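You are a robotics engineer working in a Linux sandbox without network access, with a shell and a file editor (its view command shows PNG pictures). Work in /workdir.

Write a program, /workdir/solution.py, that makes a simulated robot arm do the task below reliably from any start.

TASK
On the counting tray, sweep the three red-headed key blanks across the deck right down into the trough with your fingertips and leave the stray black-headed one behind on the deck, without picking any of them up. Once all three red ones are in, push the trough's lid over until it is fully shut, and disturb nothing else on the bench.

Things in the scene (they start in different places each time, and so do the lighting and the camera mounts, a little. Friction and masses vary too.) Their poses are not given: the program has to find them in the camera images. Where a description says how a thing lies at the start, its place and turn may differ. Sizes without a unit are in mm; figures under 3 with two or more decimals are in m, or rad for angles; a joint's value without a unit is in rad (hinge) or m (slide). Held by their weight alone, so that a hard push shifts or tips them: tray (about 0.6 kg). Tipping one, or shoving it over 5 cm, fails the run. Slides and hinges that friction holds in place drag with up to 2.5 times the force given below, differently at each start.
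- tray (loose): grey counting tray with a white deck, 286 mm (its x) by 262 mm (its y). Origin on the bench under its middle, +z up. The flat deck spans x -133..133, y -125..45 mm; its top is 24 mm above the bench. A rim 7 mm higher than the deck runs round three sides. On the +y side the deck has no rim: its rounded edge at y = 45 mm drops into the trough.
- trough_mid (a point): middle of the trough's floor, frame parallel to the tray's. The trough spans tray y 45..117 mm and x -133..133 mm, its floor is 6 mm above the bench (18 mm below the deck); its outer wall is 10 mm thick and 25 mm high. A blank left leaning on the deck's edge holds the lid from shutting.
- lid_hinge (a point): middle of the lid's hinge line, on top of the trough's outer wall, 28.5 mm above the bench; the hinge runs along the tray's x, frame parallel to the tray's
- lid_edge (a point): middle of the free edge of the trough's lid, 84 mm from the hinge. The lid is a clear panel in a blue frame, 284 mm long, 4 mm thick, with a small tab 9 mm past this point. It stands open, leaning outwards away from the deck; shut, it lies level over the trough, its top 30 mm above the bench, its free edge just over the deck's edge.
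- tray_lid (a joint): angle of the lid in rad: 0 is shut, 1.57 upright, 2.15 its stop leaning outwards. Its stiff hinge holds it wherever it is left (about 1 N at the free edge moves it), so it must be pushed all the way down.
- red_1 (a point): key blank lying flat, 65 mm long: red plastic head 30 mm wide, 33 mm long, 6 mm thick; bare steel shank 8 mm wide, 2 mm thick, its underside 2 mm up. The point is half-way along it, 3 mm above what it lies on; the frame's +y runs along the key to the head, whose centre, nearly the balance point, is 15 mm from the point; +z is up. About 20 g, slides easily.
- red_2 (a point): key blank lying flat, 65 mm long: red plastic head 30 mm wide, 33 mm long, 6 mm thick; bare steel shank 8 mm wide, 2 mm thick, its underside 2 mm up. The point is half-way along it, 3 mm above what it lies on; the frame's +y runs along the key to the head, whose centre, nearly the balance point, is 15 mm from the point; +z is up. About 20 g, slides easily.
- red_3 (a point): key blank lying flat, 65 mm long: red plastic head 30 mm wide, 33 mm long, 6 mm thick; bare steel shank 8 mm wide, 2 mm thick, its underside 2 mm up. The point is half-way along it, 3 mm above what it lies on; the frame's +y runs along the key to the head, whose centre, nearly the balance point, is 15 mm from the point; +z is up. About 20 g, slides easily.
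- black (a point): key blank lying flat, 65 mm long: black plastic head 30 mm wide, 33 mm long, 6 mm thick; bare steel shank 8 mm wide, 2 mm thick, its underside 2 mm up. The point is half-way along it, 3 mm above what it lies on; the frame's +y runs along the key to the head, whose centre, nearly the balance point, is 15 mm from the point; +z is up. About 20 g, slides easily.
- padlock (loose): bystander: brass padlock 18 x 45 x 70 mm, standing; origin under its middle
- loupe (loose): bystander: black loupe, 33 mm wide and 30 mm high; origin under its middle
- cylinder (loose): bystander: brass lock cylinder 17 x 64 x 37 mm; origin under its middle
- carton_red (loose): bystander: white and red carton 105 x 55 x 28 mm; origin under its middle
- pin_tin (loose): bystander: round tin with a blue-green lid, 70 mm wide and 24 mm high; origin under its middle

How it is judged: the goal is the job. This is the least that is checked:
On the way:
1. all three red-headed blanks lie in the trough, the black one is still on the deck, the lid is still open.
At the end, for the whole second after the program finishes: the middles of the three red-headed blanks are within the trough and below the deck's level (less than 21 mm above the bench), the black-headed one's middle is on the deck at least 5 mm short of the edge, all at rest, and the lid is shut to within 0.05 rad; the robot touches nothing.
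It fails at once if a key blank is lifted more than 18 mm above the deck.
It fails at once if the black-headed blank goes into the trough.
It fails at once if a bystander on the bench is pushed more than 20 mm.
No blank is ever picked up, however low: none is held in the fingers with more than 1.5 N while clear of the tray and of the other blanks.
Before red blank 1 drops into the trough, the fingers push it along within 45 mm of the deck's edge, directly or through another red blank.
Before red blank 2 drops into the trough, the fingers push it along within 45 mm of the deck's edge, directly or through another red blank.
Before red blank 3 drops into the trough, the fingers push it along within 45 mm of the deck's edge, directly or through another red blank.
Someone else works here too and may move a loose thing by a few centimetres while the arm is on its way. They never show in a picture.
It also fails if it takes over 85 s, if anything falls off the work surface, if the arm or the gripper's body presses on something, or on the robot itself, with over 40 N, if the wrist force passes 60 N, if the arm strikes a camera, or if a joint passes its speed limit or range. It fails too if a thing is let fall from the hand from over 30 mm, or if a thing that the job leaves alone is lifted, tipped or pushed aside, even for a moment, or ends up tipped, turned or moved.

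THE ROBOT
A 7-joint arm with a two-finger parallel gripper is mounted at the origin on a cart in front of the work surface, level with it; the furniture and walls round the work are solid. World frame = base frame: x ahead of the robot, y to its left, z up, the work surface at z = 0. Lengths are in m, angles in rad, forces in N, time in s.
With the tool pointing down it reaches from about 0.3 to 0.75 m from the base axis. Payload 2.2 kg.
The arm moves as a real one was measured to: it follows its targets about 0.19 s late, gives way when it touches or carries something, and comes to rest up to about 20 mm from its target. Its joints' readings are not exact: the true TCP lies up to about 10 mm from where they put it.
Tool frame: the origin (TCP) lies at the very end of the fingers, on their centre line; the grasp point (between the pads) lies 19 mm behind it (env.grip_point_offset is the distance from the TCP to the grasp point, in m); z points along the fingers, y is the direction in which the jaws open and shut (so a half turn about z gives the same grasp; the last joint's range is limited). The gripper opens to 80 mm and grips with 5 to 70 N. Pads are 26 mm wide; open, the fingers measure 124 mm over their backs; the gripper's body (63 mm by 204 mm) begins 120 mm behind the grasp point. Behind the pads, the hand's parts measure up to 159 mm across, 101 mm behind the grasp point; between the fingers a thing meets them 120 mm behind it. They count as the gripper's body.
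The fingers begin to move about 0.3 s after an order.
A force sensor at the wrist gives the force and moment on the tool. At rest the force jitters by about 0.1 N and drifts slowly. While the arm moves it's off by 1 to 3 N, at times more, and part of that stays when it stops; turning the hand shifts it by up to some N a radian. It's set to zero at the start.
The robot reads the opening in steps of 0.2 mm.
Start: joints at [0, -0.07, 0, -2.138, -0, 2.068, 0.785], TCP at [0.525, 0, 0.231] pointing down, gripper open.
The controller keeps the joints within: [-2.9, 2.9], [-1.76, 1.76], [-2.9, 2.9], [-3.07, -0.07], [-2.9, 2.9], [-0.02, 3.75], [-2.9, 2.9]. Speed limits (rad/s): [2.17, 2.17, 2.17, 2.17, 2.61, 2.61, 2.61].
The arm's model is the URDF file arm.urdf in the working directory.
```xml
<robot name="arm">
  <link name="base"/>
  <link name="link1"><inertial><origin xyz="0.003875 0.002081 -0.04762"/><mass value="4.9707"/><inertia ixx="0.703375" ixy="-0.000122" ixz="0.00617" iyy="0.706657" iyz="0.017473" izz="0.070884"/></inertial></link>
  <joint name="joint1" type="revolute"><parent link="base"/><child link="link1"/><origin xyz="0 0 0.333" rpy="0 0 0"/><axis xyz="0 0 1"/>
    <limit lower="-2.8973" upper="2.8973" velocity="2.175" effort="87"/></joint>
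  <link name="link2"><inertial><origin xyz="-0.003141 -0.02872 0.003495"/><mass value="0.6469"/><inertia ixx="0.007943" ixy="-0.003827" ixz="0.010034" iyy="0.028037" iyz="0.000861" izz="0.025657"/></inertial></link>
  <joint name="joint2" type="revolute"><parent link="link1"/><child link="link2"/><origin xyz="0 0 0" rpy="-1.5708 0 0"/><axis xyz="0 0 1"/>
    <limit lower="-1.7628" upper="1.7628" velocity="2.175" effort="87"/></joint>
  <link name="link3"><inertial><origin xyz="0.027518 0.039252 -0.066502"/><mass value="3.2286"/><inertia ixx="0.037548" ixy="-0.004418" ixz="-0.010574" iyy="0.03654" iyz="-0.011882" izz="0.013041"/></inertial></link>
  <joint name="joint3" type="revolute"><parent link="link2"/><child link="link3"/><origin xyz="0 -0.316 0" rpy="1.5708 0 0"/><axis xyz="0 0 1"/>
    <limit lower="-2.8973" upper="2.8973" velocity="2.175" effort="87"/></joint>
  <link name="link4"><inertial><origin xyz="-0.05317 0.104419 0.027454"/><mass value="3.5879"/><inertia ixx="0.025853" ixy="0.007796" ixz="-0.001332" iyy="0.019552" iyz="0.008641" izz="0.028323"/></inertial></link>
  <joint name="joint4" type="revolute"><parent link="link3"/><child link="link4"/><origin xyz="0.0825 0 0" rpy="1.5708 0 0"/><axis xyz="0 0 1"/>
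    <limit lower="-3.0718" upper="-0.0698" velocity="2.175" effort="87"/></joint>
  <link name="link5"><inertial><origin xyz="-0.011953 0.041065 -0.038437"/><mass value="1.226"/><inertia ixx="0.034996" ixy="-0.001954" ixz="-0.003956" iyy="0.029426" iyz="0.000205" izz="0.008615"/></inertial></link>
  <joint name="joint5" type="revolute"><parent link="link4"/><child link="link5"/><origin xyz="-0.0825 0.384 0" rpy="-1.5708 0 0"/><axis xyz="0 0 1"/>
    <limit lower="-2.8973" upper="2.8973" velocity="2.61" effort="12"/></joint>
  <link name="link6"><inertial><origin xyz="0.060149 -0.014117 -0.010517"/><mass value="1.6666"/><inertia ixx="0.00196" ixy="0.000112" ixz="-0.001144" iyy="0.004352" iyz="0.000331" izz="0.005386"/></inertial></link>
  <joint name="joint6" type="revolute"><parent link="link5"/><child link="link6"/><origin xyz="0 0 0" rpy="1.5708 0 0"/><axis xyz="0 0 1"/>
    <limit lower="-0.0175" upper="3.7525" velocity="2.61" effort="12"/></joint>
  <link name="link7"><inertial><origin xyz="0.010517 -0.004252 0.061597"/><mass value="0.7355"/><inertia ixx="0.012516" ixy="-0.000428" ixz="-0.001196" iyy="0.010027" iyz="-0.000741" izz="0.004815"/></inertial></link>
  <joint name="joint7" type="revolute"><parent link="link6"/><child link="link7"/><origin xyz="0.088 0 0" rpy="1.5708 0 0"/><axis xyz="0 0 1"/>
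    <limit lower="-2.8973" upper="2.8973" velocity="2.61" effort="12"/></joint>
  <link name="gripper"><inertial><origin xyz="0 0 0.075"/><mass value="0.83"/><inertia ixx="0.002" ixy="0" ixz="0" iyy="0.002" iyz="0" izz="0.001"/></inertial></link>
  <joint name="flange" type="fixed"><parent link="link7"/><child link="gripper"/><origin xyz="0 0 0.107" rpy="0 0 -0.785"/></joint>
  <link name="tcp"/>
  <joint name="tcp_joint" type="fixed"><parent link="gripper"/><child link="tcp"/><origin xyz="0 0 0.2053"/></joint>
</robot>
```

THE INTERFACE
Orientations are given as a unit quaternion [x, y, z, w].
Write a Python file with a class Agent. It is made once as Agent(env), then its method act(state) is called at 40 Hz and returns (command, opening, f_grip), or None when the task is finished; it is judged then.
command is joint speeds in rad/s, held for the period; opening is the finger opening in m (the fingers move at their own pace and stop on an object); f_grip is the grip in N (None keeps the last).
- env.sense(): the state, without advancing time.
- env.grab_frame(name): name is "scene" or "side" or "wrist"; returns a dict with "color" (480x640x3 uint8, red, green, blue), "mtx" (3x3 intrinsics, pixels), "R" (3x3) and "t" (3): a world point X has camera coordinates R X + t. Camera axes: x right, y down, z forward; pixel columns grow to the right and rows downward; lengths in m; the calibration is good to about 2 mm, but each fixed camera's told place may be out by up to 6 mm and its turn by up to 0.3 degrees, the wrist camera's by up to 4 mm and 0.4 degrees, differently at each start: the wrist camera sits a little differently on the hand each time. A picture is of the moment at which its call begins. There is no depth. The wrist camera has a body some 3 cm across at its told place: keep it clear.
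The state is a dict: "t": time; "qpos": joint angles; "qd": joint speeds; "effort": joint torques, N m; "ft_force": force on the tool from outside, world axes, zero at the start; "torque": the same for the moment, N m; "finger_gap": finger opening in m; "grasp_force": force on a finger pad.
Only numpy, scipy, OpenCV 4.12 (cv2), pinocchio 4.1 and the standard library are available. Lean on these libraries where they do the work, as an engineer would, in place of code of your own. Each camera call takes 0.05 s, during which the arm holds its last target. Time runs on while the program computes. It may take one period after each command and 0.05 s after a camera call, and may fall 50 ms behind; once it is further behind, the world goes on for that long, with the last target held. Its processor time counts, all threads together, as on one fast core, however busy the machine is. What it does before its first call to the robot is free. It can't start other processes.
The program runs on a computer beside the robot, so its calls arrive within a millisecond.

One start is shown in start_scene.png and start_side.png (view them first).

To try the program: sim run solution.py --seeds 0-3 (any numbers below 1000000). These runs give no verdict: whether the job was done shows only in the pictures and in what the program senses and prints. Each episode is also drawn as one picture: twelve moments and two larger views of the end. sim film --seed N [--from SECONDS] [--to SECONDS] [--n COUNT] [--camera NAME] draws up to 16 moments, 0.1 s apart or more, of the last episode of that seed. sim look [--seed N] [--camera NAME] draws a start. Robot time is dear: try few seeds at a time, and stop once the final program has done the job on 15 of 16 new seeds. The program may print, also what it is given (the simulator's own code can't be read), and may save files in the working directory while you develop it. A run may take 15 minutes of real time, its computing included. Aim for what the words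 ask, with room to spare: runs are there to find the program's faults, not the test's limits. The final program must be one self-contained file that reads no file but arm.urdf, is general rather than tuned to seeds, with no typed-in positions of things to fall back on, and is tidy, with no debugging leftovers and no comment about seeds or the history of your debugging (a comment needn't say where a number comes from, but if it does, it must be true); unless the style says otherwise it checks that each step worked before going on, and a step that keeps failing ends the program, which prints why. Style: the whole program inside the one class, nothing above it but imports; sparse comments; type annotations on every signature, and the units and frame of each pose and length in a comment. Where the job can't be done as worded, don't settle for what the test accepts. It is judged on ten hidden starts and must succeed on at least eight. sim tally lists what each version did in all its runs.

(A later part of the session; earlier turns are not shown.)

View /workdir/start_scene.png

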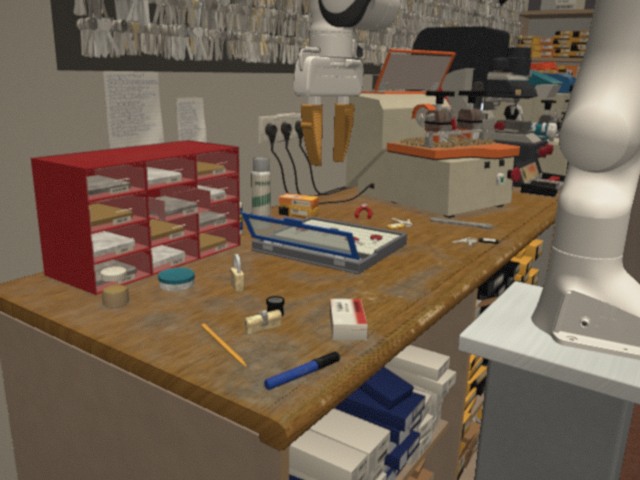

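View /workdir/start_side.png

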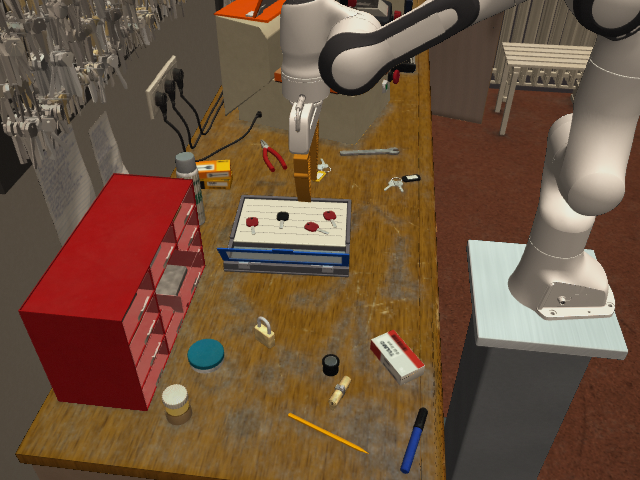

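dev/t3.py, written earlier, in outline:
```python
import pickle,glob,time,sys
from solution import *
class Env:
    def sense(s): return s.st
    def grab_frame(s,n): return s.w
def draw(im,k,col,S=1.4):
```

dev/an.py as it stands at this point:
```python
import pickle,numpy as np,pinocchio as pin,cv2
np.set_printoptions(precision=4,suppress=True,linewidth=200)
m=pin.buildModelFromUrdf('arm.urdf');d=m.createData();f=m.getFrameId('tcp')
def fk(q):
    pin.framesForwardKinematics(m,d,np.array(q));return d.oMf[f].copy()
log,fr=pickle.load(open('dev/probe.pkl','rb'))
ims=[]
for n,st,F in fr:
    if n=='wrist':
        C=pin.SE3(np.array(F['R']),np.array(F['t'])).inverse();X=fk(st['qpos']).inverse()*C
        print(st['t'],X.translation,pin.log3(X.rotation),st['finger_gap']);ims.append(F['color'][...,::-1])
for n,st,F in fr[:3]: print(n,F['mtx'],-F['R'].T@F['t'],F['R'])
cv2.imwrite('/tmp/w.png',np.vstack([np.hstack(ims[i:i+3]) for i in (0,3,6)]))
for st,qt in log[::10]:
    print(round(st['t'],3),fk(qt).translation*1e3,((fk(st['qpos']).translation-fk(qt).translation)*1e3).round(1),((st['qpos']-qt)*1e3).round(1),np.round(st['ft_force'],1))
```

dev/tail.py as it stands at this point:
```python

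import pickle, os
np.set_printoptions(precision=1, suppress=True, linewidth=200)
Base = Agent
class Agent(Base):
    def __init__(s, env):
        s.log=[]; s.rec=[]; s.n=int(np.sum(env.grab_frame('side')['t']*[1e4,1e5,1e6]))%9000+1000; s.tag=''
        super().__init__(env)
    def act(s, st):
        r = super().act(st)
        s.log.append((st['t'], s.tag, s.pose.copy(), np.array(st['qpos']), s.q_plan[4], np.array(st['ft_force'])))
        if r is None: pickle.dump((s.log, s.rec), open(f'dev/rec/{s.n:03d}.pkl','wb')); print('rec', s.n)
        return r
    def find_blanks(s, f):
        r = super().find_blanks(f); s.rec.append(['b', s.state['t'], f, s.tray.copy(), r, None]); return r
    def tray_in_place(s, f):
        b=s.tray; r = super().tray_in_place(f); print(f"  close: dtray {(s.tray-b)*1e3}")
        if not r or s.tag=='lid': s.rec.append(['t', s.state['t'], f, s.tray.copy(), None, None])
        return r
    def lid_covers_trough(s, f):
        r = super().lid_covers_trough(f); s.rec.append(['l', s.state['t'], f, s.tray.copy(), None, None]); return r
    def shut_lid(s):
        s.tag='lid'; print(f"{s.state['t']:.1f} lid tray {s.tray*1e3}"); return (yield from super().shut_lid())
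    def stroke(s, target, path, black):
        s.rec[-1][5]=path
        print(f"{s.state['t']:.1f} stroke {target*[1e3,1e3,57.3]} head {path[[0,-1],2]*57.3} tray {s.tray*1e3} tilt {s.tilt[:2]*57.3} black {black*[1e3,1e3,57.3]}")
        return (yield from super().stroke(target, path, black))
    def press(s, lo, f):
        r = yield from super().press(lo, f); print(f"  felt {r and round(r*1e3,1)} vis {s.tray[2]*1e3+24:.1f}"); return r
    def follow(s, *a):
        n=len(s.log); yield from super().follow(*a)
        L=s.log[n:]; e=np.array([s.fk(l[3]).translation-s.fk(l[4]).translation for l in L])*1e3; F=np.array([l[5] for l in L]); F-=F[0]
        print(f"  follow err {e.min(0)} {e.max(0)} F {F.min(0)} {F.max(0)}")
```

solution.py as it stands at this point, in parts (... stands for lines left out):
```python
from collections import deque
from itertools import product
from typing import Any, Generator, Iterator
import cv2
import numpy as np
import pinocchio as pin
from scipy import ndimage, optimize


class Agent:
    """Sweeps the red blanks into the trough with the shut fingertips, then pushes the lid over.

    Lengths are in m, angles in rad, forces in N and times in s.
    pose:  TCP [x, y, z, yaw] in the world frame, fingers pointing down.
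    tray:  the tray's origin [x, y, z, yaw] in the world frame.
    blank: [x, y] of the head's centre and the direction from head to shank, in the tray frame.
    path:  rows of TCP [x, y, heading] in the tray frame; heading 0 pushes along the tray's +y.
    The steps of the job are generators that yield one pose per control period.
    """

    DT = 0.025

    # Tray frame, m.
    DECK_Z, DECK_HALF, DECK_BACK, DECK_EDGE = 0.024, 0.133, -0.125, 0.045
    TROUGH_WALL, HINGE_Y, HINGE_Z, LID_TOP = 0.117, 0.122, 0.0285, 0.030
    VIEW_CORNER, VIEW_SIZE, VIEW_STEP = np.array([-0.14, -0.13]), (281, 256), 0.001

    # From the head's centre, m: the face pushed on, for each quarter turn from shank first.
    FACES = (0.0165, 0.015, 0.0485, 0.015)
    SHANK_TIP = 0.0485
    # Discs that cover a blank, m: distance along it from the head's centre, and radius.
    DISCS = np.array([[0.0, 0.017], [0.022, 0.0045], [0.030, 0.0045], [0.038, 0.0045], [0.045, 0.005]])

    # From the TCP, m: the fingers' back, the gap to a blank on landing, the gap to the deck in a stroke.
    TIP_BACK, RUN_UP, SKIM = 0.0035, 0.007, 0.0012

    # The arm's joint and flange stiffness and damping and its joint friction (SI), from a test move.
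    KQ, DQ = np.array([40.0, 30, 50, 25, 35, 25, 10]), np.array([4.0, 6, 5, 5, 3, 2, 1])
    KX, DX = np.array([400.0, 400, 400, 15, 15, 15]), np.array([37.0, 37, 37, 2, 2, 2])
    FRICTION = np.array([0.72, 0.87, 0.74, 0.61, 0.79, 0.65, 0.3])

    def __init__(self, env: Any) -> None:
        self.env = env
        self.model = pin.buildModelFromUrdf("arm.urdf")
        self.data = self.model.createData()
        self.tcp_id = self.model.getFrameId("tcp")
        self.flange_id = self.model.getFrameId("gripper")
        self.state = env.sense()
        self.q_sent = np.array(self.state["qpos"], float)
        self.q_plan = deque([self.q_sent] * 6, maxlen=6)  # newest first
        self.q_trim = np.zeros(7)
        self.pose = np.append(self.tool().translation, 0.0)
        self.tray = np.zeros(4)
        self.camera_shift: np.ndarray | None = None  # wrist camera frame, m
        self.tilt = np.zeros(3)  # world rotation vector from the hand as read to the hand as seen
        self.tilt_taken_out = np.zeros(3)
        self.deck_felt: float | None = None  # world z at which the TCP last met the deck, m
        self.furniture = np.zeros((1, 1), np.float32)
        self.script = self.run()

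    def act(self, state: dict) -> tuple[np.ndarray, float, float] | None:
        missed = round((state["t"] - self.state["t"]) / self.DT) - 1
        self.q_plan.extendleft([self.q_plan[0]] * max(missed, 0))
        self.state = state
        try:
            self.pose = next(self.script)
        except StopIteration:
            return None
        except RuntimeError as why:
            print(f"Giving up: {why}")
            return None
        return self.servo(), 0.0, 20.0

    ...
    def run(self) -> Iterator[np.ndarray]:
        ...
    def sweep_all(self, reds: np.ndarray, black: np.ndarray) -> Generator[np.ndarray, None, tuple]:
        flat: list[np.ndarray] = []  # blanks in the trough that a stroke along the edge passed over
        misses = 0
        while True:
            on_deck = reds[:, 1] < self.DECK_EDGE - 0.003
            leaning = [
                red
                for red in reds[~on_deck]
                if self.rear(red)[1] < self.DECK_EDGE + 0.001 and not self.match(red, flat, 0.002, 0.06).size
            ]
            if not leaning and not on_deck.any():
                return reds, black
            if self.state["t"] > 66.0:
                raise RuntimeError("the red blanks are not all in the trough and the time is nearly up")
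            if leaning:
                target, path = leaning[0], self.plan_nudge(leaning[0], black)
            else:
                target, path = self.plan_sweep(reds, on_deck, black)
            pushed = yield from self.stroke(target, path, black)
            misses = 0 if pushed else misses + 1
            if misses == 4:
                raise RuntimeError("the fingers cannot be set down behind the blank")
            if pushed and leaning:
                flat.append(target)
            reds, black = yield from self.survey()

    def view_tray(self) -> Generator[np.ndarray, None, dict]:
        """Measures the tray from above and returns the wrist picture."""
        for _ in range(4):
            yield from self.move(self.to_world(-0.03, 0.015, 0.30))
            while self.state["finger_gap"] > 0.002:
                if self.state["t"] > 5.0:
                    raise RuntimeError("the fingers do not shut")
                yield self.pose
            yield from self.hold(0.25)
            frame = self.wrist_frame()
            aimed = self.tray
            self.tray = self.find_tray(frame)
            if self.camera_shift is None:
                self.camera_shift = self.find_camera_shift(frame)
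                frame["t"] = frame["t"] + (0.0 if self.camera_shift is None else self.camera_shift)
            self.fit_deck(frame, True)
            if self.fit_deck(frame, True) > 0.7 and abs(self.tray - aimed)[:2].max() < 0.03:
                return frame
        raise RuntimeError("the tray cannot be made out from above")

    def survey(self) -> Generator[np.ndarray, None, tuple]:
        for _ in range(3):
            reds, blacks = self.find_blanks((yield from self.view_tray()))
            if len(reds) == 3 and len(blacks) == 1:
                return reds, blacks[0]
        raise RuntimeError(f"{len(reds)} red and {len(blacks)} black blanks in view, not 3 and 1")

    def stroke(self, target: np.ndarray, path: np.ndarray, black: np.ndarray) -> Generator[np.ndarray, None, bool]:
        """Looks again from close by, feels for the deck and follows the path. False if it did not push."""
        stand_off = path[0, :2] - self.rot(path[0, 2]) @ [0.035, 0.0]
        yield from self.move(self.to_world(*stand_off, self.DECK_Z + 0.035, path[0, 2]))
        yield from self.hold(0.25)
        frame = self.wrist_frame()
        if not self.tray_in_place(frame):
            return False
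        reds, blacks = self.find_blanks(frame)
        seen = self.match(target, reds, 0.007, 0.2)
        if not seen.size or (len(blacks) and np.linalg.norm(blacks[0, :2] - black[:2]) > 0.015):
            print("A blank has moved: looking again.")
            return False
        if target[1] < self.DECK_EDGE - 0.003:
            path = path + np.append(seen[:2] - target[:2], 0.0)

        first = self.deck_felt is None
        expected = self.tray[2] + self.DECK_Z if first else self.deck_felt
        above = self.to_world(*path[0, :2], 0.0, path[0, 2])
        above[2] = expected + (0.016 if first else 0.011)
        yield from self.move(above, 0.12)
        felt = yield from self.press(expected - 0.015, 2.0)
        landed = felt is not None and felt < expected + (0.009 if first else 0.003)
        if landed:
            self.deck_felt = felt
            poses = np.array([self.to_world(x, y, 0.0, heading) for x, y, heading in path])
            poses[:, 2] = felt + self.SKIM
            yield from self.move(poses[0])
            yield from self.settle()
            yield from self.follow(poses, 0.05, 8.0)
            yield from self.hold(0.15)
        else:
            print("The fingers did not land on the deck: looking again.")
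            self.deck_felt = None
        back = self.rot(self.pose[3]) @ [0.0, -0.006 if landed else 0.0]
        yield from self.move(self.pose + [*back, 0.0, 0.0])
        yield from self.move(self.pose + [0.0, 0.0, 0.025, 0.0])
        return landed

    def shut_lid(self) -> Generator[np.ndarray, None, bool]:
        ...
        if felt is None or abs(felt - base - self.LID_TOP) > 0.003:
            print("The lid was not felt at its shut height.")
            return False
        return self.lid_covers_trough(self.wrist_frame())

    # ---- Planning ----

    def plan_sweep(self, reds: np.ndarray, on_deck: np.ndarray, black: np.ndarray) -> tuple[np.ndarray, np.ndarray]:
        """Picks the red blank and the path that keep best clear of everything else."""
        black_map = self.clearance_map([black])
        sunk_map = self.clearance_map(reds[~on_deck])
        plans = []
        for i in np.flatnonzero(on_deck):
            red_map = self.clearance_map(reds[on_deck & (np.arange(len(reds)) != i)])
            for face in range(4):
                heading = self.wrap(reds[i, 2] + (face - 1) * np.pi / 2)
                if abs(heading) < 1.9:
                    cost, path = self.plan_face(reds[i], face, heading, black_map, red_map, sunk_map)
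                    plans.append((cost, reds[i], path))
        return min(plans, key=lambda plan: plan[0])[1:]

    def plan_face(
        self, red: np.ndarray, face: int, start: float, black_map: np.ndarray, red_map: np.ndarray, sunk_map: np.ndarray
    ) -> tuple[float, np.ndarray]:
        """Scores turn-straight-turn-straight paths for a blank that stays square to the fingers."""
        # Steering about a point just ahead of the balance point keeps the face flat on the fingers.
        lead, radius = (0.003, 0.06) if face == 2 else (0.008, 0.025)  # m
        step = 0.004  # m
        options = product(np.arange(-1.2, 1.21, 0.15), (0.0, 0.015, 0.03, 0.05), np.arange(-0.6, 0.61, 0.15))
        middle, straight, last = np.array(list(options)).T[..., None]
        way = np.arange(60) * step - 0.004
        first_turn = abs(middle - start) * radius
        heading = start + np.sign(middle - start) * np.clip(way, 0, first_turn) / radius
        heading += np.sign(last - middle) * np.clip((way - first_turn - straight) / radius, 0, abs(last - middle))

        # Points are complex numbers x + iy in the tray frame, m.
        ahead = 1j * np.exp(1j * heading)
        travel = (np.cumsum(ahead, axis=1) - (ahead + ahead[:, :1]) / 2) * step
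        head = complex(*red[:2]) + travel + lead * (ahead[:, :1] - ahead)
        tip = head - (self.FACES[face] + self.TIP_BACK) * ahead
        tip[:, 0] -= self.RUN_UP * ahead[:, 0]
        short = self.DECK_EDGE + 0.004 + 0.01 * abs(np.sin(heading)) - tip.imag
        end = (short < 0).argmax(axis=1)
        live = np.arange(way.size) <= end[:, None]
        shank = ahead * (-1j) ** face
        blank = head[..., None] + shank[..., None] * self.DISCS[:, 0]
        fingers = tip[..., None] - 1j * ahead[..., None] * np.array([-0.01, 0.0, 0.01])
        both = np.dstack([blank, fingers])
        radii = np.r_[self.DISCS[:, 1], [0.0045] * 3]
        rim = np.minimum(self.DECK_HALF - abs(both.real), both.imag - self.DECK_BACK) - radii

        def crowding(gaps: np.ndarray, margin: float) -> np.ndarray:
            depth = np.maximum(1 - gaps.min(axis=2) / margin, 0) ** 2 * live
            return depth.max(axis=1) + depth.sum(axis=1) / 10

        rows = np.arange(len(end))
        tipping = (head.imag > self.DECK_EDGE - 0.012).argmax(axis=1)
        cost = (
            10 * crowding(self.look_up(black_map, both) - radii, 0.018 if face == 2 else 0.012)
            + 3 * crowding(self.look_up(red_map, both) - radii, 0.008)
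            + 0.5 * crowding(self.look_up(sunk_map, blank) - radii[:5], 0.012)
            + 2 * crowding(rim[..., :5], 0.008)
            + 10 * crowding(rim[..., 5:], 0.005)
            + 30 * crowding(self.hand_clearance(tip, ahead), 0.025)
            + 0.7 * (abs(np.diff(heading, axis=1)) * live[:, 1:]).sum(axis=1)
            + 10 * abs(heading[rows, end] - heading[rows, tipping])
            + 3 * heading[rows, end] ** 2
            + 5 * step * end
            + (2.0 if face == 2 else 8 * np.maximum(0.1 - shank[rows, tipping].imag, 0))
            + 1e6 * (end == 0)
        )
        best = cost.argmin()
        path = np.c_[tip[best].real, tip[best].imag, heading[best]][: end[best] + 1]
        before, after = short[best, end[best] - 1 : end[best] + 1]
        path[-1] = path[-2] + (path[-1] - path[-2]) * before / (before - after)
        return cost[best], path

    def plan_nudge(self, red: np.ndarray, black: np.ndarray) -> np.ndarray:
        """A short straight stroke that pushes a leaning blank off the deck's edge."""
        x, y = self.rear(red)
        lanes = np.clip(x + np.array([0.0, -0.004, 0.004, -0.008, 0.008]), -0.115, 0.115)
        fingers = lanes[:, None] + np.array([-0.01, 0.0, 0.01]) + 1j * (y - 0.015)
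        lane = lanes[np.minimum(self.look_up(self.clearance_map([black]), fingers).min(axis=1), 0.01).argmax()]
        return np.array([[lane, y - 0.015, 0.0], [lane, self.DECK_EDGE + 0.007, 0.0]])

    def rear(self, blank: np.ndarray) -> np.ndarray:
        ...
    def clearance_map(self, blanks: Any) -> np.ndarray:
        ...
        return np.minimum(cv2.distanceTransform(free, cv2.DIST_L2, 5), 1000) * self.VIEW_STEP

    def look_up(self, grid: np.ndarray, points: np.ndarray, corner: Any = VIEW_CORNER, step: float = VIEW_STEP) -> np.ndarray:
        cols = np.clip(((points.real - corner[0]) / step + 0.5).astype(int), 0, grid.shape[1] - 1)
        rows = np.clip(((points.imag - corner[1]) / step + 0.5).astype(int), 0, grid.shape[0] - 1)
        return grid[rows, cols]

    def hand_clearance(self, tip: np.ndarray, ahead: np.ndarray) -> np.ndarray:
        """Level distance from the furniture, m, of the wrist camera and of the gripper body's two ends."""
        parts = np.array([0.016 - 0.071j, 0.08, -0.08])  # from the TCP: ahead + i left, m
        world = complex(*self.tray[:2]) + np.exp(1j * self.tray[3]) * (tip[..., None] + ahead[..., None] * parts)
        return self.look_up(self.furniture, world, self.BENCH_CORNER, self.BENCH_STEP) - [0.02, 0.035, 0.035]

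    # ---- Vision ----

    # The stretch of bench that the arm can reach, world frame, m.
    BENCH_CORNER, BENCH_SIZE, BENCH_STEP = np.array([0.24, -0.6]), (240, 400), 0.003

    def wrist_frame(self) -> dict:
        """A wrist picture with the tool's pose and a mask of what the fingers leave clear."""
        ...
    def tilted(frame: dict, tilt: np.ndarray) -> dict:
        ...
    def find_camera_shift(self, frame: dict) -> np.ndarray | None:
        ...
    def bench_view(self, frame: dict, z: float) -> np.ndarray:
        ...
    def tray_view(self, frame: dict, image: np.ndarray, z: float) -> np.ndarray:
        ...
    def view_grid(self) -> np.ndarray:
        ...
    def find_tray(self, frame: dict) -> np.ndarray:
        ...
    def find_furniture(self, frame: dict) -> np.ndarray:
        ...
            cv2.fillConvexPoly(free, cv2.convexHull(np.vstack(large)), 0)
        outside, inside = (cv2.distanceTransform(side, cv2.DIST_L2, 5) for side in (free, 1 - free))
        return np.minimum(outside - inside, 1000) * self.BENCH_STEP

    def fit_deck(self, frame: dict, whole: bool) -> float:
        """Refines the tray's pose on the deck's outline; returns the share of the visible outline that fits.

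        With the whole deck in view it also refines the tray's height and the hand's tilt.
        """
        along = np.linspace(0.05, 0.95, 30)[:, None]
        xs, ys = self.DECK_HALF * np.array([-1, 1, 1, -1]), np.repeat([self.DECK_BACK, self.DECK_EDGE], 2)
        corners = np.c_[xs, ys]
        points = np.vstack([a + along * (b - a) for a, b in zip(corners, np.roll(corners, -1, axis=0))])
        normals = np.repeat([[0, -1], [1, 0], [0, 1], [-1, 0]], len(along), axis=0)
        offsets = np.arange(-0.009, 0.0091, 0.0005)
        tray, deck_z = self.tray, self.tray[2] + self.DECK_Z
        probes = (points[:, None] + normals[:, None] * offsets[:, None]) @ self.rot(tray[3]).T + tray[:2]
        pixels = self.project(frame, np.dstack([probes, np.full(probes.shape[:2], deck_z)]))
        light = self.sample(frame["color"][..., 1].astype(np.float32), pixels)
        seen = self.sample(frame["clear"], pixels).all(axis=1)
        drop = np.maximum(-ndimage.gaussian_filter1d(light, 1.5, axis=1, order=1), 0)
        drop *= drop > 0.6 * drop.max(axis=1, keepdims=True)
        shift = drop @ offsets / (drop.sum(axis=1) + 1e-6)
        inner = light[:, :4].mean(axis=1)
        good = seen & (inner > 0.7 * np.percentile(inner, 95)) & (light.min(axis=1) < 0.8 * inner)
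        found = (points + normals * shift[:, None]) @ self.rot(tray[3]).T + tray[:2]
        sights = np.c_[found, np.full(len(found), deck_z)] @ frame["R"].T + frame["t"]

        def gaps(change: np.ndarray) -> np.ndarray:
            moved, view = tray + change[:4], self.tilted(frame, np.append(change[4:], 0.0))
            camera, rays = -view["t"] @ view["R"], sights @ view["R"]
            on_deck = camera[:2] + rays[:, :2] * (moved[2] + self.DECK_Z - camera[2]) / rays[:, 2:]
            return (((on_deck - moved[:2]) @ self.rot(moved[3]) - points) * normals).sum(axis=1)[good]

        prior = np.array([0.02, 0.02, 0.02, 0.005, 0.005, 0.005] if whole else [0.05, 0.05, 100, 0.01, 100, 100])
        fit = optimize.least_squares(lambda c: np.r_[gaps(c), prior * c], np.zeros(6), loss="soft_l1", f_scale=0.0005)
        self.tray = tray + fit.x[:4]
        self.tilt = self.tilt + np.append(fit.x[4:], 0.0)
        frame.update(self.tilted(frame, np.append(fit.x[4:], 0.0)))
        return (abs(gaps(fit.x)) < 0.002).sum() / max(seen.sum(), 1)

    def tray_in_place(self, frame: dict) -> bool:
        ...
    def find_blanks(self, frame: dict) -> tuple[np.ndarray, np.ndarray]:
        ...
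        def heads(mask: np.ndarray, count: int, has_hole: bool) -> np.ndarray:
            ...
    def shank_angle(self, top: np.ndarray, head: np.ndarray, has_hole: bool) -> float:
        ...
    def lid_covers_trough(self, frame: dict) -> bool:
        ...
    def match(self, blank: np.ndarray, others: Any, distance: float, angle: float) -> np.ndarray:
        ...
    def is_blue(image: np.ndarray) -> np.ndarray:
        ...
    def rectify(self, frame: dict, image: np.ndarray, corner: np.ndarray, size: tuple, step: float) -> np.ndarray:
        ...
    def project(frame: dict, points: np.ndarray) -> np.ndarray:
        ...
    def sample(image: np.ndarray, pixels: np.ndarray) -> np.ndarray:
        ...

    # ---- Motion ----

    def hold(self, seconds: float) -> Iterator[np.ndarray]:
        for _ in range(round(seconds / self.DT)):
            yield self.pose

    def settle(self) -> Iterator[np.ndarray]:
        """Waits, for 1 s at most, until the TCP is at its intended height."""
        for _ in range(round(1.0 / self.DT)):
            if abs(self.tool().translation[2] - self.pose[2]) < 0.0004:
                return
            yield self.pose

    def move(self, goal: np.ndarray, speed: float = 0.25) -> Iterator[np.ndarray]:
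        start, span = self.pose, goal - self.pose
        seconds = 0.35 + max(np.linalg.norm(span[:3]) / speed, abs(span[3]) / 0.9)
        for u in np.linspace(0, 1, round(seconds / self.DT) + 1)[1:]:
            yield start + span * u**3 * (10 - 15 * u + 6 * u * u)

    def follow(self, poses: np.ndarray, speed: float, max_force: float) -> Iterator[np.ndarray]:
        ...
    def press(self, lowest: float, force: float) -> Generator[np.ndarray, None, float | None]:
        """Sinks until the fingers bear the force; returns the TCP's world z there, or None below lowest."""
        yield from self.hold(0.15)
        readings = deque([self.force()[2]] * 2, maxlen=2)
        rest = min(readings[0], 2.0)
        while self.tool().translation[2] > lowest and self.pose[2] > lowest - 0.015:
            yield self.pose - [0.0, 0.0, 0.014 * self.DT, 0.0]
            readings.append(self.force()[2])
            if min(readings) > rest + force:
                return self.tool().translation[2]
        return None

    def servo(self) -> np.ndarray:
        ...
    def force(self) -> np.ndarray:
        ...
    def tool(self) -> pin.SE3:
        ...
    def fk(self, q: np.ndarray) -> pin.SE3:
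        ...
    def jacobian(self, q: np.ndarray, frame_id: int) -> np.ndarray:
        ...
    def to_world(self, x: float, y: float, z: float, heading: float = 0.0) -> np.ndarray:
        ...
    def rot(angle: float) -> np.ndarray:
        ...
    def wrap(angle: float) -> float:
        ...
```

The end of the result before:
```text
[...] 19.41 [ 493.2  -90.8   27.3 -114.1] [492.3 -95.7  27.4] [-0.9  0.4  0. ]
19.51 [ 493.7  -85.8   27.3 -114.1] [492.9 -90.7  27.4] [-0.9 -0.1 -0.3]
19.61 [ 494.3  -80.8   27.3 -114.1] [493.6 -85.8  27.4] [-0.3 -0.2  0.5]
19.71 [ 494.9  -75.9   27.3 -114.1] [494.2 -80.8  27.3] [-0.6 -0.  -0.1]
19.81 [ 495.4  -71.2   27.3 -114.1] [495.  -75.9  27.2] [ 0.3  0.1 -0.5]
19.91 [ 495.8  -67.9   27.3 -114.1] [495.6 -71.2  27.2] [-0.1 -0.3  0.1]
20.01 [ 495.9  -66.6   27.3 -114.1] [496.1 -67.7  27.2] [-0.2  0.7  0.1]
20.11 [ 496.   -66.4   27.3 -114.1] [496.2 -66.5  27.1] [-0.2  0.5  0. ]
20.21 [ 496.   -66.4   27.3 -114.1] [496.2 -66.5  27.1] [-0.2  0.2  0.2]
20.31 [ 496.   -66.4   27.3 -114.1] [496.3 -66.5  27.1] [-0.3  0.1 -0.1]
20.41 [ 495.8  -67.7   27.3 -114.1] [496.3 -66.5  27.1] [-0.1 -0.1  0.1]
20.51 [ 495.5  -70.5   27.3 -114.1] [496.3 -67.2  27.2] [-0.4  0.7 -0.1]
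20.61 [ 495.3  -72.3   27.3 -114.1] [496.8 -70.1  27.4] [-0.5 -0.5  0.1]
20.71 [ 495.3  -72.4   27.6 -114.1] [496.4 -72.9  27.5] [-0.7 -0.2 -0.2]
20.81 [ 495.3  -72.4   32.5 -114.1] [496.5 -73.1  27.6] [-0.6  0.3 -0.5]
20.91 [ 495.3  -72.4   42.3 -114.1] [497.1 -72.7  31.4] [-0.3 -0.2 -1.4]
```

```bash
cd /workdir; python3 - <<'E'
s=open('solution.py').read()
def rep(a,b):
    global s
    assert s.count(a)==1,a
    s=s.replace(a,b)
rep('''            yield from self.settle()
''','')
i=s.index('    def settle');j=s.index('    def move(self');s=s[:i]+s[j:]
rep('0.0035, 0.007, 0.0012','0.0035, 0.007, 0.0015')
rep('''[0.05, 0.05, 100, 0.01, 100, 100]''','''[0.05, 0.05, 0.1, 0.01, 0.02, 0.02]''')
rep('''        self.tilt = self.tilt + np.append(fit.x[4:], 0.0)
        frame.update(self.tilted(frame, np.append(fit.x[4:], 0.0)))
''','''        tilt = np.append(fit.x[4:], 0.0)
        frame.update(self.tilted(frame, tilt))
        if whole:
            self.tilt = self.tilt + tilt
''')
rep('''        With the whole deck in view it also refines the tray's height and the hand's tilt.
''','''        The frame's tilt is refined with it, and kept as the hand's if the whole deck is in view.
''')
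rep('''                if abs(heading) < 1.9:
''','''                place = self.to_world(*reds[i, :2], 0.0, heading)
                last_joint = np.pi / 4 + np.arctan2(place[1], place[0]) - place[3]
                if abs(heading) < (0.7 if face == 2 else 2.3) and abs(last_joint) < 2.65:
''')
rep('''        lead, radius = (0.003, 0.06) if face == 2 else (0.008, 0.025)  # m
        step = 0.004  # m
        options = product(np.arange(-1.2, 1.21, 0.15), (0.0, 0.015, 0.03, 0.05), np.arange(-0.6, 0.61, 0.15))
        middle, straight, last = np.array(list(options)).T[..., None]
''','''        lead, radius, step = 0.008, 0.025, 0.004  # m
        options = list(product(np.arange(-1.5, 1.51, 0.15), (0.0, 0.015, 0.03, 0.05), np.arange(-0.6, 0.61, 0.15)))
        on_shank = face == 2  # pushed on its shank's end, a blank cannot be steered and tends to swing out
        middle, straight, last = np.array([(start, 0.0, start)] if on_shank else options).T[..., None]
''')
rep('0.018 if face == 2 else 0.012','0.035 if on_shank else 0.012')
rep('(2.0 if face == 2 else 8','(5.0 if on_shank else 8')
rep('way = np.arange(60) * step - 0.004','way = np.arange(-1, 64) * step')
open('solution.py','w').write(s)
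E
cat > dev/mc.py <<'E'
import sys;sys.path.insert(0,'dev')
from t3 import *
s,tray,w,st=pickle.load(open(sorted(glob.glob('dev/ov_*'))[2],'rb'));E=Env();E.st=st;E.w=w;A=Agent(E);A.tray=A.find_tray(s);A.furniture=A.find_furniture(s)
r=np.random.default_rng(0)
def discs(k): return k[0]+1j*k[1]+np.exp(1j*k[2])*A.DISCS[:,0]
def gap(a,b): return (abs(discs(a)[:,None]-discs(b))-A.DISCS[:,1:]-A.DISCS[:,1]).min()
def layout():
    while 1:
        K=[]
        for x in (-.08,-.027,.027,.08):
            a=r.normal(np.pi/2,.35) if r.random()<.4 else r.uniform(-np.pi,np.pi)
            K.append(np.array([x*1.15+r.uniform(-.012,.012),r.uniform(-.085,.012),a]))
        if all(abs(discs(k).real).max()<.118 and discs(k).imag.min()>-.105 and discs(k).imag.max()<.033 for k in K) and all(gap(K[i],K[j])>.012 for i in range(4) for j in range(i)): return np.array(K)[r.permutation(4)]
out=[];N=150;stat=[]
for n in range(N):
    K=layout();R=K[:3].copy();B=K[3];on=np.ones(3,bool);im=np.full((358,393,3),255,np.uint8)
    cv2.rectangle(im,(10,7),(382,245),(0,0,0));[draw(im,k,(0,0,255)) for k in R];draw(im,B,(0,0,0));mb=1;f2=0;mr=1;mrim=1
    for col in ((0,160,0),(255,0,0),(255,0,255)):
        k,path=A.plan_sweep(R,on,B);drawpath(im,path[::2],col)
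        i=np.argmin(np.linalg.norm(R-k,axis=1));d=np.linalg.norm(path[0,:2]-k[:2])-.007;f2+=d>.04;k=k.copy();on[i]=False
        for x,y,h in path[1:]:
            R[i]=[x-d*np.sin(h),y+d*np.cos(h),k[2]+h-path[0,2]];mb=min(mb,gap(R[i],B))
            mr=min([mr]+[gap(R[i],o) for o in R[on]]);mrim=min(mrim,(np.minimum(.133-abs(discs(R[i]).real),discs(R[i]).imag+.125)-A.DISCS[:,1]).min())
        draw(im,R[i],col)
    stat.append((mb,f2,mr,mrim))
    if mb<.005 or f2 or mr<0 or mrim<0: cv2.putText(im,f'{mb*1e3:.0f} {f2} {mr*1e3:.0f} {mrim*1e3:.0f}',(8,22),0,.6,(0,0,0),2);out.append(im)
S=np.array(stat);print(len(out),(S[:,0]<0).sum(),(S[:,0]<.005).sum(),(S[:,1]>0).sum(),(S[:,2]<0).sum(),(S[:,3]<0).sum())
out+=[im*0]*15
cv2.imwrite('/tmp/w.png',np.vstack([np.hstack(out[i:i+5]) for i in (0,5,10)]))
E
python3 dev/mc.py
```

View /tmp/w.png

```text
35 13 17 16 1 5
```

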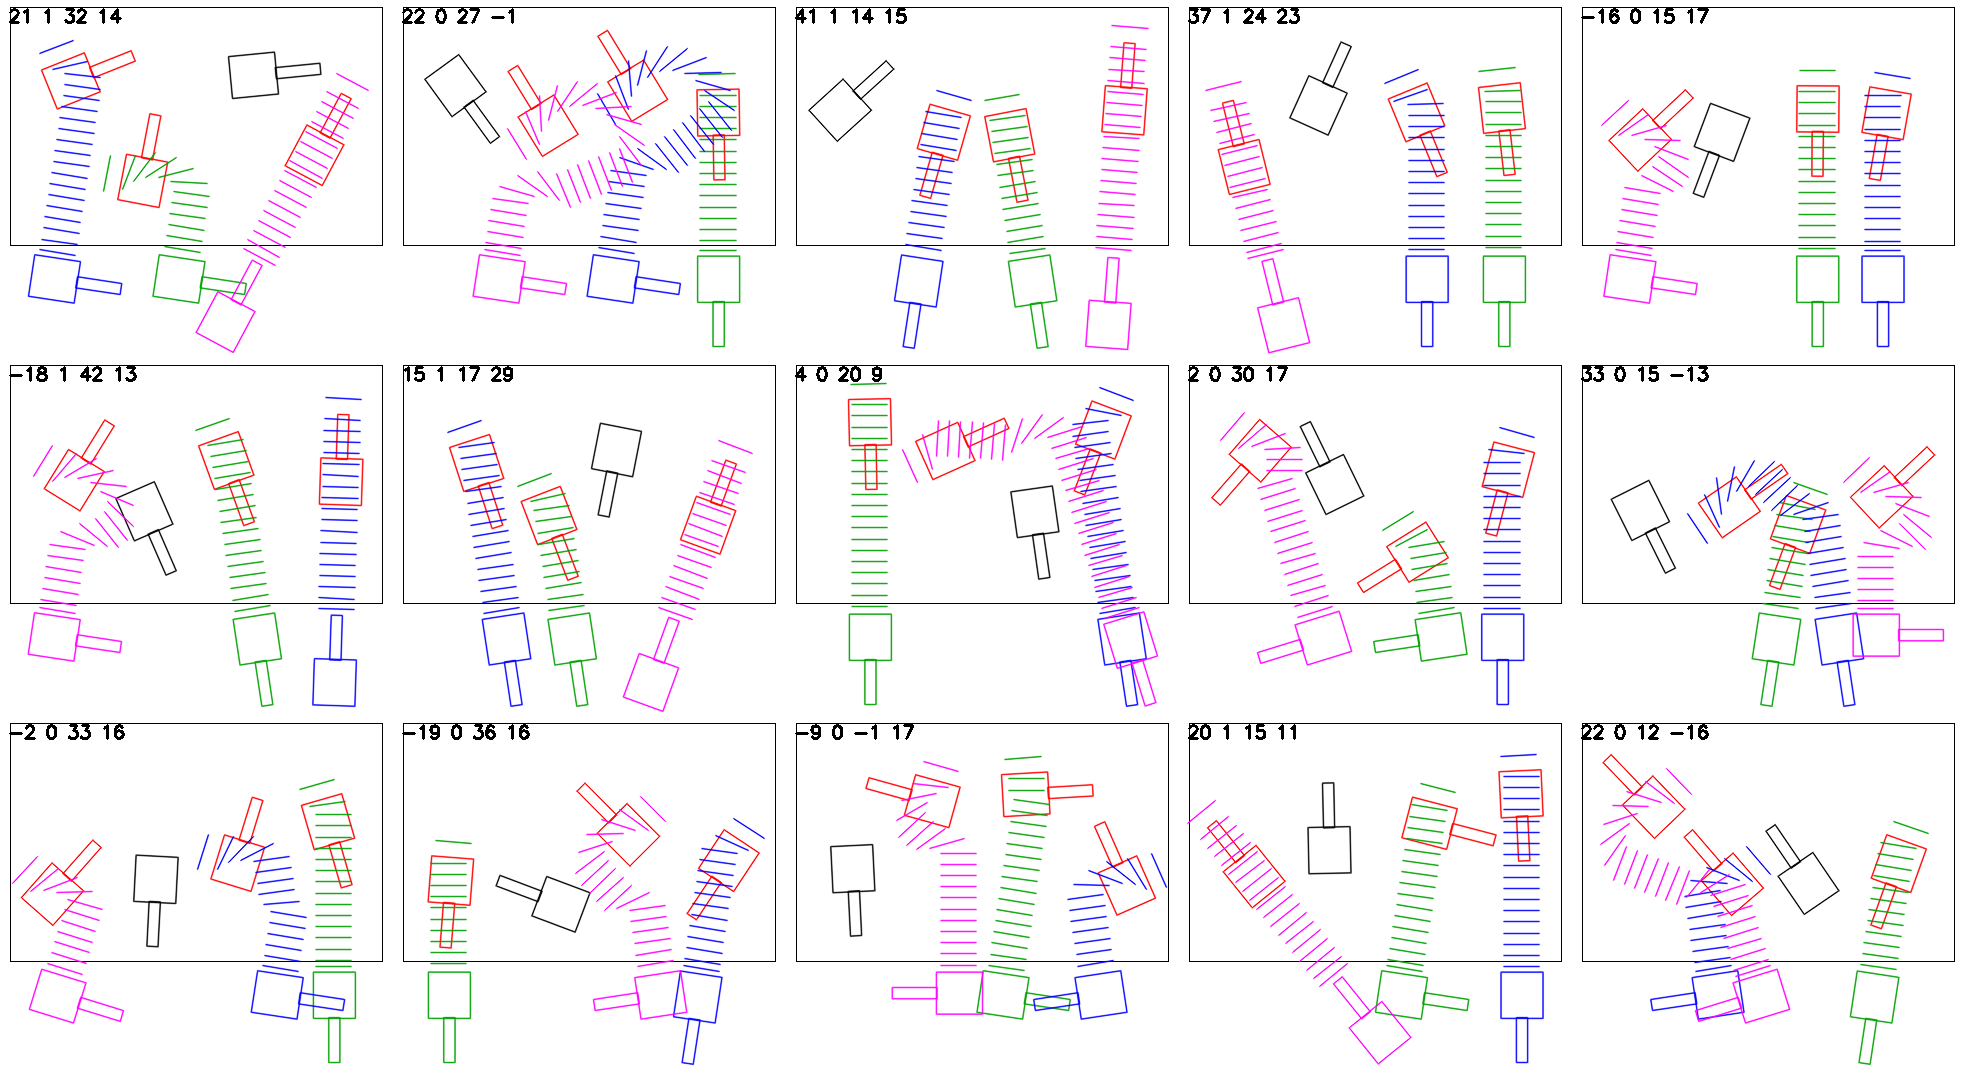

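```bash
cd /workdir; python3 - <<'E'
s=open('solution.py').read()
def rep(a,b):
    global s
    assert s.count(a)==1,a
    s=s.replace(a,b)
rep('''    path:  rows of TCP [x, y, heading] in the tray frame; heading 0 pushes along the tray's +y.
''','''    path:  rows of TCP [x, y, yaw] in the tray frame; at yaw 0 the fingers' back faces the trough.
''')
rep('with the shut fingertips','with the fingertips')
rep('''    # From the head's centre, m: the face pushed on, for each quarter turn from shank first.
    FACES = (0.0165, 0.015, 0.0485, 0.015)
    SHANK_TIP = 0.0485
''','''    SHANK_TIP = 0.0485  # from the head's centre, m
''')
rep('''    # From the TCP, m: the fingers' back, the gap to a blank on landing, the gap to the deck in a stroke.
    TIP_BACK, RUN_UP, SKIM = 0.0035, 0.007, 0.0015
''','''    # The head is pushed on one of four faces, numbered in quarter turns from shank first. Shut fingers push
    # with their back; when the shank trails they part into a fork, straddle it and push the head's shoulders.
    FORK_FACE, FORK_GAP = 2, 0.018  # m
    BEHIND_HEAD = (0.020, 0.0185, 0.0285, 0.0185)  # from the head's centre to the pushing TCP, by face, m
    RUN_UP, SKIM = 0.007, 0.0015  # gap to the blank on landing and to the deck during a stroke, m
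''')
rep('''        self.tray = np.zeros(4)
''','''        self.opening = 0.0  # m
        self.tray = np.zeros(4)
''')
rep('self.servo(), 0.0, 20.0','self.servo(), self.opening, 20.0')
rep('''                target, path = leaning[0], self.plan_nudge(leaning[0], black)
            else:
                target, path = self.plan_sweep(reds, on_deck, black)
            pushed = yield from self.stroke(target, path, black)
''','''                target, path, gap = leaning[0], self.plan_nudge(leaning[0], black), 0.0
            else:
                target, path, gap = self.plan_sweep(reds, on_deck, black)
            pushed = yield from self.stroke(target, path, gap, black)
''')
rep('''    def stroke(self, target: np.ndarray, path: np.ndarray, black: np.ndarray) -> Generator[np.ndarray, None, bool]:
''','''    def stroke(
        self, target: np.ndarray, path: np.ndarray, gap: float, black: np.ndarray
    ) -> Generator[np.ndarray, None, bool]:
''')
rep('''        first = self.deck_felt is None
''','''        self.opening = gap
        first = self.deck_felt is None
''')
rep('''        felt = yield from self.press(expected - 0.015, 2.0)
''','''        yield from self.await_fingers()
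        felt = yield from self.press(expected - 0.015, 2.0)
''')
rep('''            yield from self.hold(0.15)
        else:''','''            yield from self.hold(0.15)
            last = poses[-1] - poses[-2]
            yield from self.move(self.pose - 0.006 * last * [1, 1, 0, 0] / np.linalg.norm(last[:2]))
        else:''')
rep('''        back = self.rot(self.pose[3]) @ [0.0, -0.006 if landed else 0.0]
        yield from self.move(self.pose + [*back, 0.0, 0.0])
        yield from self.move(self.pose + [0.0, 0.0, 0.025, 0.0])
''','''        yield from self.move(self.pose + [0.0, 0.0, 0.03, 0.0])
        self.opening = 0.0
''')
rep('''            while self.state["finger_gap"] > 0.002:
                if self.state["t"] > 5.0:
                    raise RuntimeError("the fingers do not shut")
                yield self.pose
''','''            yield from self.await_fingers()
''')
rep('''    def move(self''','''    def await_fingers(self) -> Iterator[np.ndarray]:
        for _ in range(round(3.0 / self.DT)):
            if abs(self.state["finger_gap"] - self.opening) < 0.002:
                return
            yield self.pose
        raise RuntimeError("the fingers do not reach their opening")

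    def move(self''')
i=s.index('    def plan_sweep');j=s.index('    def plan_nudge')
s=s[:i]+'''    def plan_sweep(self, reds: np.ndarray, on_deck: np.ndarray, black: np.ndarray) -> tuple[np.ndarray, np.ndarray, float]:
        """The red blank, the path and the finger gap (m) that keep best clear of everything else."""
        black_map = self.clearance_map([black])
        sunk_map = self.clearance_map(reds[~on_deck])
        plans = []
        for i in np.flatnonzero(on_deck):
            red_map = self.clearance_map(reds[on_deck & (np.arange(len(reds)) != i)])
            for face in range(4):
                heading = self.wrap(reds[i, 2] + (face - 1) * np.pi / 2)
                if abs(heading) < 2.3:
                    cost, path = self.plan_face(reds[i], face, heading, (black_map, red_map, sunk_map))
                    plans.append((cost, reds[i], path, self.FORK_GAP if face == self.FORK_FACE else 0.0))
        cost, target, path, gap = min(plans, key=lambda plan: plan[0])
        if np.isinf(cost):
            raise RuntimeError("no stroke reaches the trough")
        return target, path, gap

    def plan_face(self, red: np.ndarray, face: int, start: float, maps: tuple) -> tuple[float, np.ndarray]:
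        """The cheapest turn-straight-turn-straight push on one face, which stays square to the fingers.

        Headings are directions of push, 0 along the tray's +y. Points are x + iy in the tray frame, m.
        """
        black_map, red_map, sunk_map = maps
        fork = face == self.FORK_FACE
        # Steering about a point just ahead of the balance point keeps the face flat on the fingers.
        lead, radius, step = 0.008, 0.025, 0.004  # m
        options = product(np.arange(-1.5, 1.51, 0.15), (0.0, 0.015, 0.03, 0.05), np.arange(-0.6, 0.61, 0.15))
        middle, straight, last = np.array(list(options)).T[..., None]
        way = np.arange(-1, 64) * step
        first_turn = abs(middle - start) * radius
        heading = start + np.sign(middle - start) * np.clip(way, 0, first_turn) / radius
        heading += np.sign(last - middle) * np.clip((way - first_turn - straight) / radius, 0, abs(last - middle))
        yaw = heading + (np.pi / 2 if fork else 0.0)

        ahead = 1j * np.exp(1j * heading)
        travel = (np.cumsum(ahead, axis=1) - (ahead + ahead[:, :1]) / 2) * step
        head = complex(*red[:2]) + travel + lead * (ahead[:, :1] - ahead)
        tip = head - self.BEHIND_HEAD[face] * ahead
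        tip[:, 0] -= self.RUN_UP * ahead[:, 0]
        short = self.DECK_EDGE + (-0.008 if fork else 0.004) + 0.01 * abs(np.sin(heading)) - tip.imag
        end = np.maximum((short < 0).argmax(axis=1), 1)
        live = np.arange(way.size) <= end[:, None]
        rows = np.arange(len(end))
        tipping = (head.imag > self.DECK_EDGE - 0.012).argmax(axis=1)

        shank = ahead * (-1j) ** face
        fingers = np.array([-10 - 11j, -10 + 11j, 10 - 11j, 10 + 11j] if fork else [-10, -3, 3, 10]) * 0.001
        hand = np.exp(1j * yaw)
        discs = np.dstack([head[..., None] + shank[..., None] * self.DISCS[:, 0], tip[..., None] + hand[..., None] * fingers])
        radii = np.r_[self.DISCS[:, 1], [0.0045] * 4]
        rim = np.minimum(self.DECK_HALF - abs(discs.real), discs.imag - self.DECK_BACK) - radii
        world_tip = complex(*self.tray[:2]) + np.exp(1j * self.tray[3]) * tip
        last_joint = np.pi / 4 + np.angle(world_tip) - yaw - self.tray[3]

        def crowding(gaps: np.ndarray, margin: float) -> np.ndarray:
            depth = np.maximum(1 - gaps.min(axis=2) / margin, 0) ** 2 * live
            return depth.max(axis=1) + depth.sum(axis=1) / 10

        cost = (
            10 * crowding(self.look_up(black_map, discs) - radii, 0.012)
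            + 3 * crowding(self.look_up(red_map, discs) - radii, 0.008)
            + 0.5 * crowding(self.look_up(sunk_map, discs[..., :5]) - radii[:5], 0.012)
            + 3 * crowding(rim[..., :5], 0.008)
            + 20 * crowding(rim[..., 5:], 0.006)
            + 30 * crowding(self.hand_clearance(world_tip, hand * np.exp(1j * self.tray[3])), 0.025)
            + 0.7 * (abs(np.diff(heading, axis=1)) * live[:, 1:]).sum(axis=1)
            + 10 * abs(heading[rows, end] - heading[rows, tipping])
            + 3 * heading[rows, end] ** 2
            + 5 * step * end
            + (2.5 if fork else np.clip(8 * (0.1 - shank[rows, tipping].imag), 0, 2.5))  # a trailing shank hangs up
        )
        cost[(short[rows, end] >= 0) | ((abs(last_joint) > 2.65) & live).any(axis=1)] = np.inf
        best = cost.argmin()
        path = np.c_[tip[best].real, tip[best].imag, yaw[best]][: end[best] + 1]
        before, after = short[best, end[best] - 1 : end[best] + 1]
        path[-1] = path[-2] + (path[-1] - path[-2]) * np.clip(before / (before - after + 1e-9), 0.1, 1.0)
        return cost[best], path

'''+s[j:]
i=s.index('    def hand_clearance');j=s.index('    # ---- Vision')
s=s[:i]+'''    def hand_clearance(self, tip: np.ndarray, hand: np.ndarray) -> np.ndarray:
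        """Level distance, m, from the furniture to the wrist camera and to the gripper body's two ends.

        tip is the TCP and hand its unit x axis, both as world x + iy.
        """
        parts = tip[..., None] + hand[..., None] * np.array([0.071 + 0.016j, 0.08j, -0.08j])
        return self.look_up(self.furniture, parts, self.BENCH_CORNER, self.BENCH_STEP) - [0.02, 0.035, 0.035]

'''+s[j:]
open('solution.py','w').write(s)
s=open('dev/mc.py').read()
rep('k,path=A.plan_sweep(R,on,B);drawpath(im,path[::2],col)','k,path,g=A.plan_sweep(R,on,B);drawpath(im,path[::2],col);path[:,2]-=(g>0)*np.pi/2')
rep('f2+=d>.04','f2+=g>0');rep('mb<.005 or f2 or','mb<.005 or')
open('dev/mc.py','w').write(s)
E
sed -i 's/def stroke(s, target, path, black)/def stroke(s, target, path, gap, black)/; s/super().stroke(target, path, black)/super().stroke(target, path, gap, black)/; s/} stroke {/} stroke gap {gap} {/' dev/tail.py
python3 dev/mc.py
```

View /tmp/w.png

```text
6 5 6 56 0 0
```

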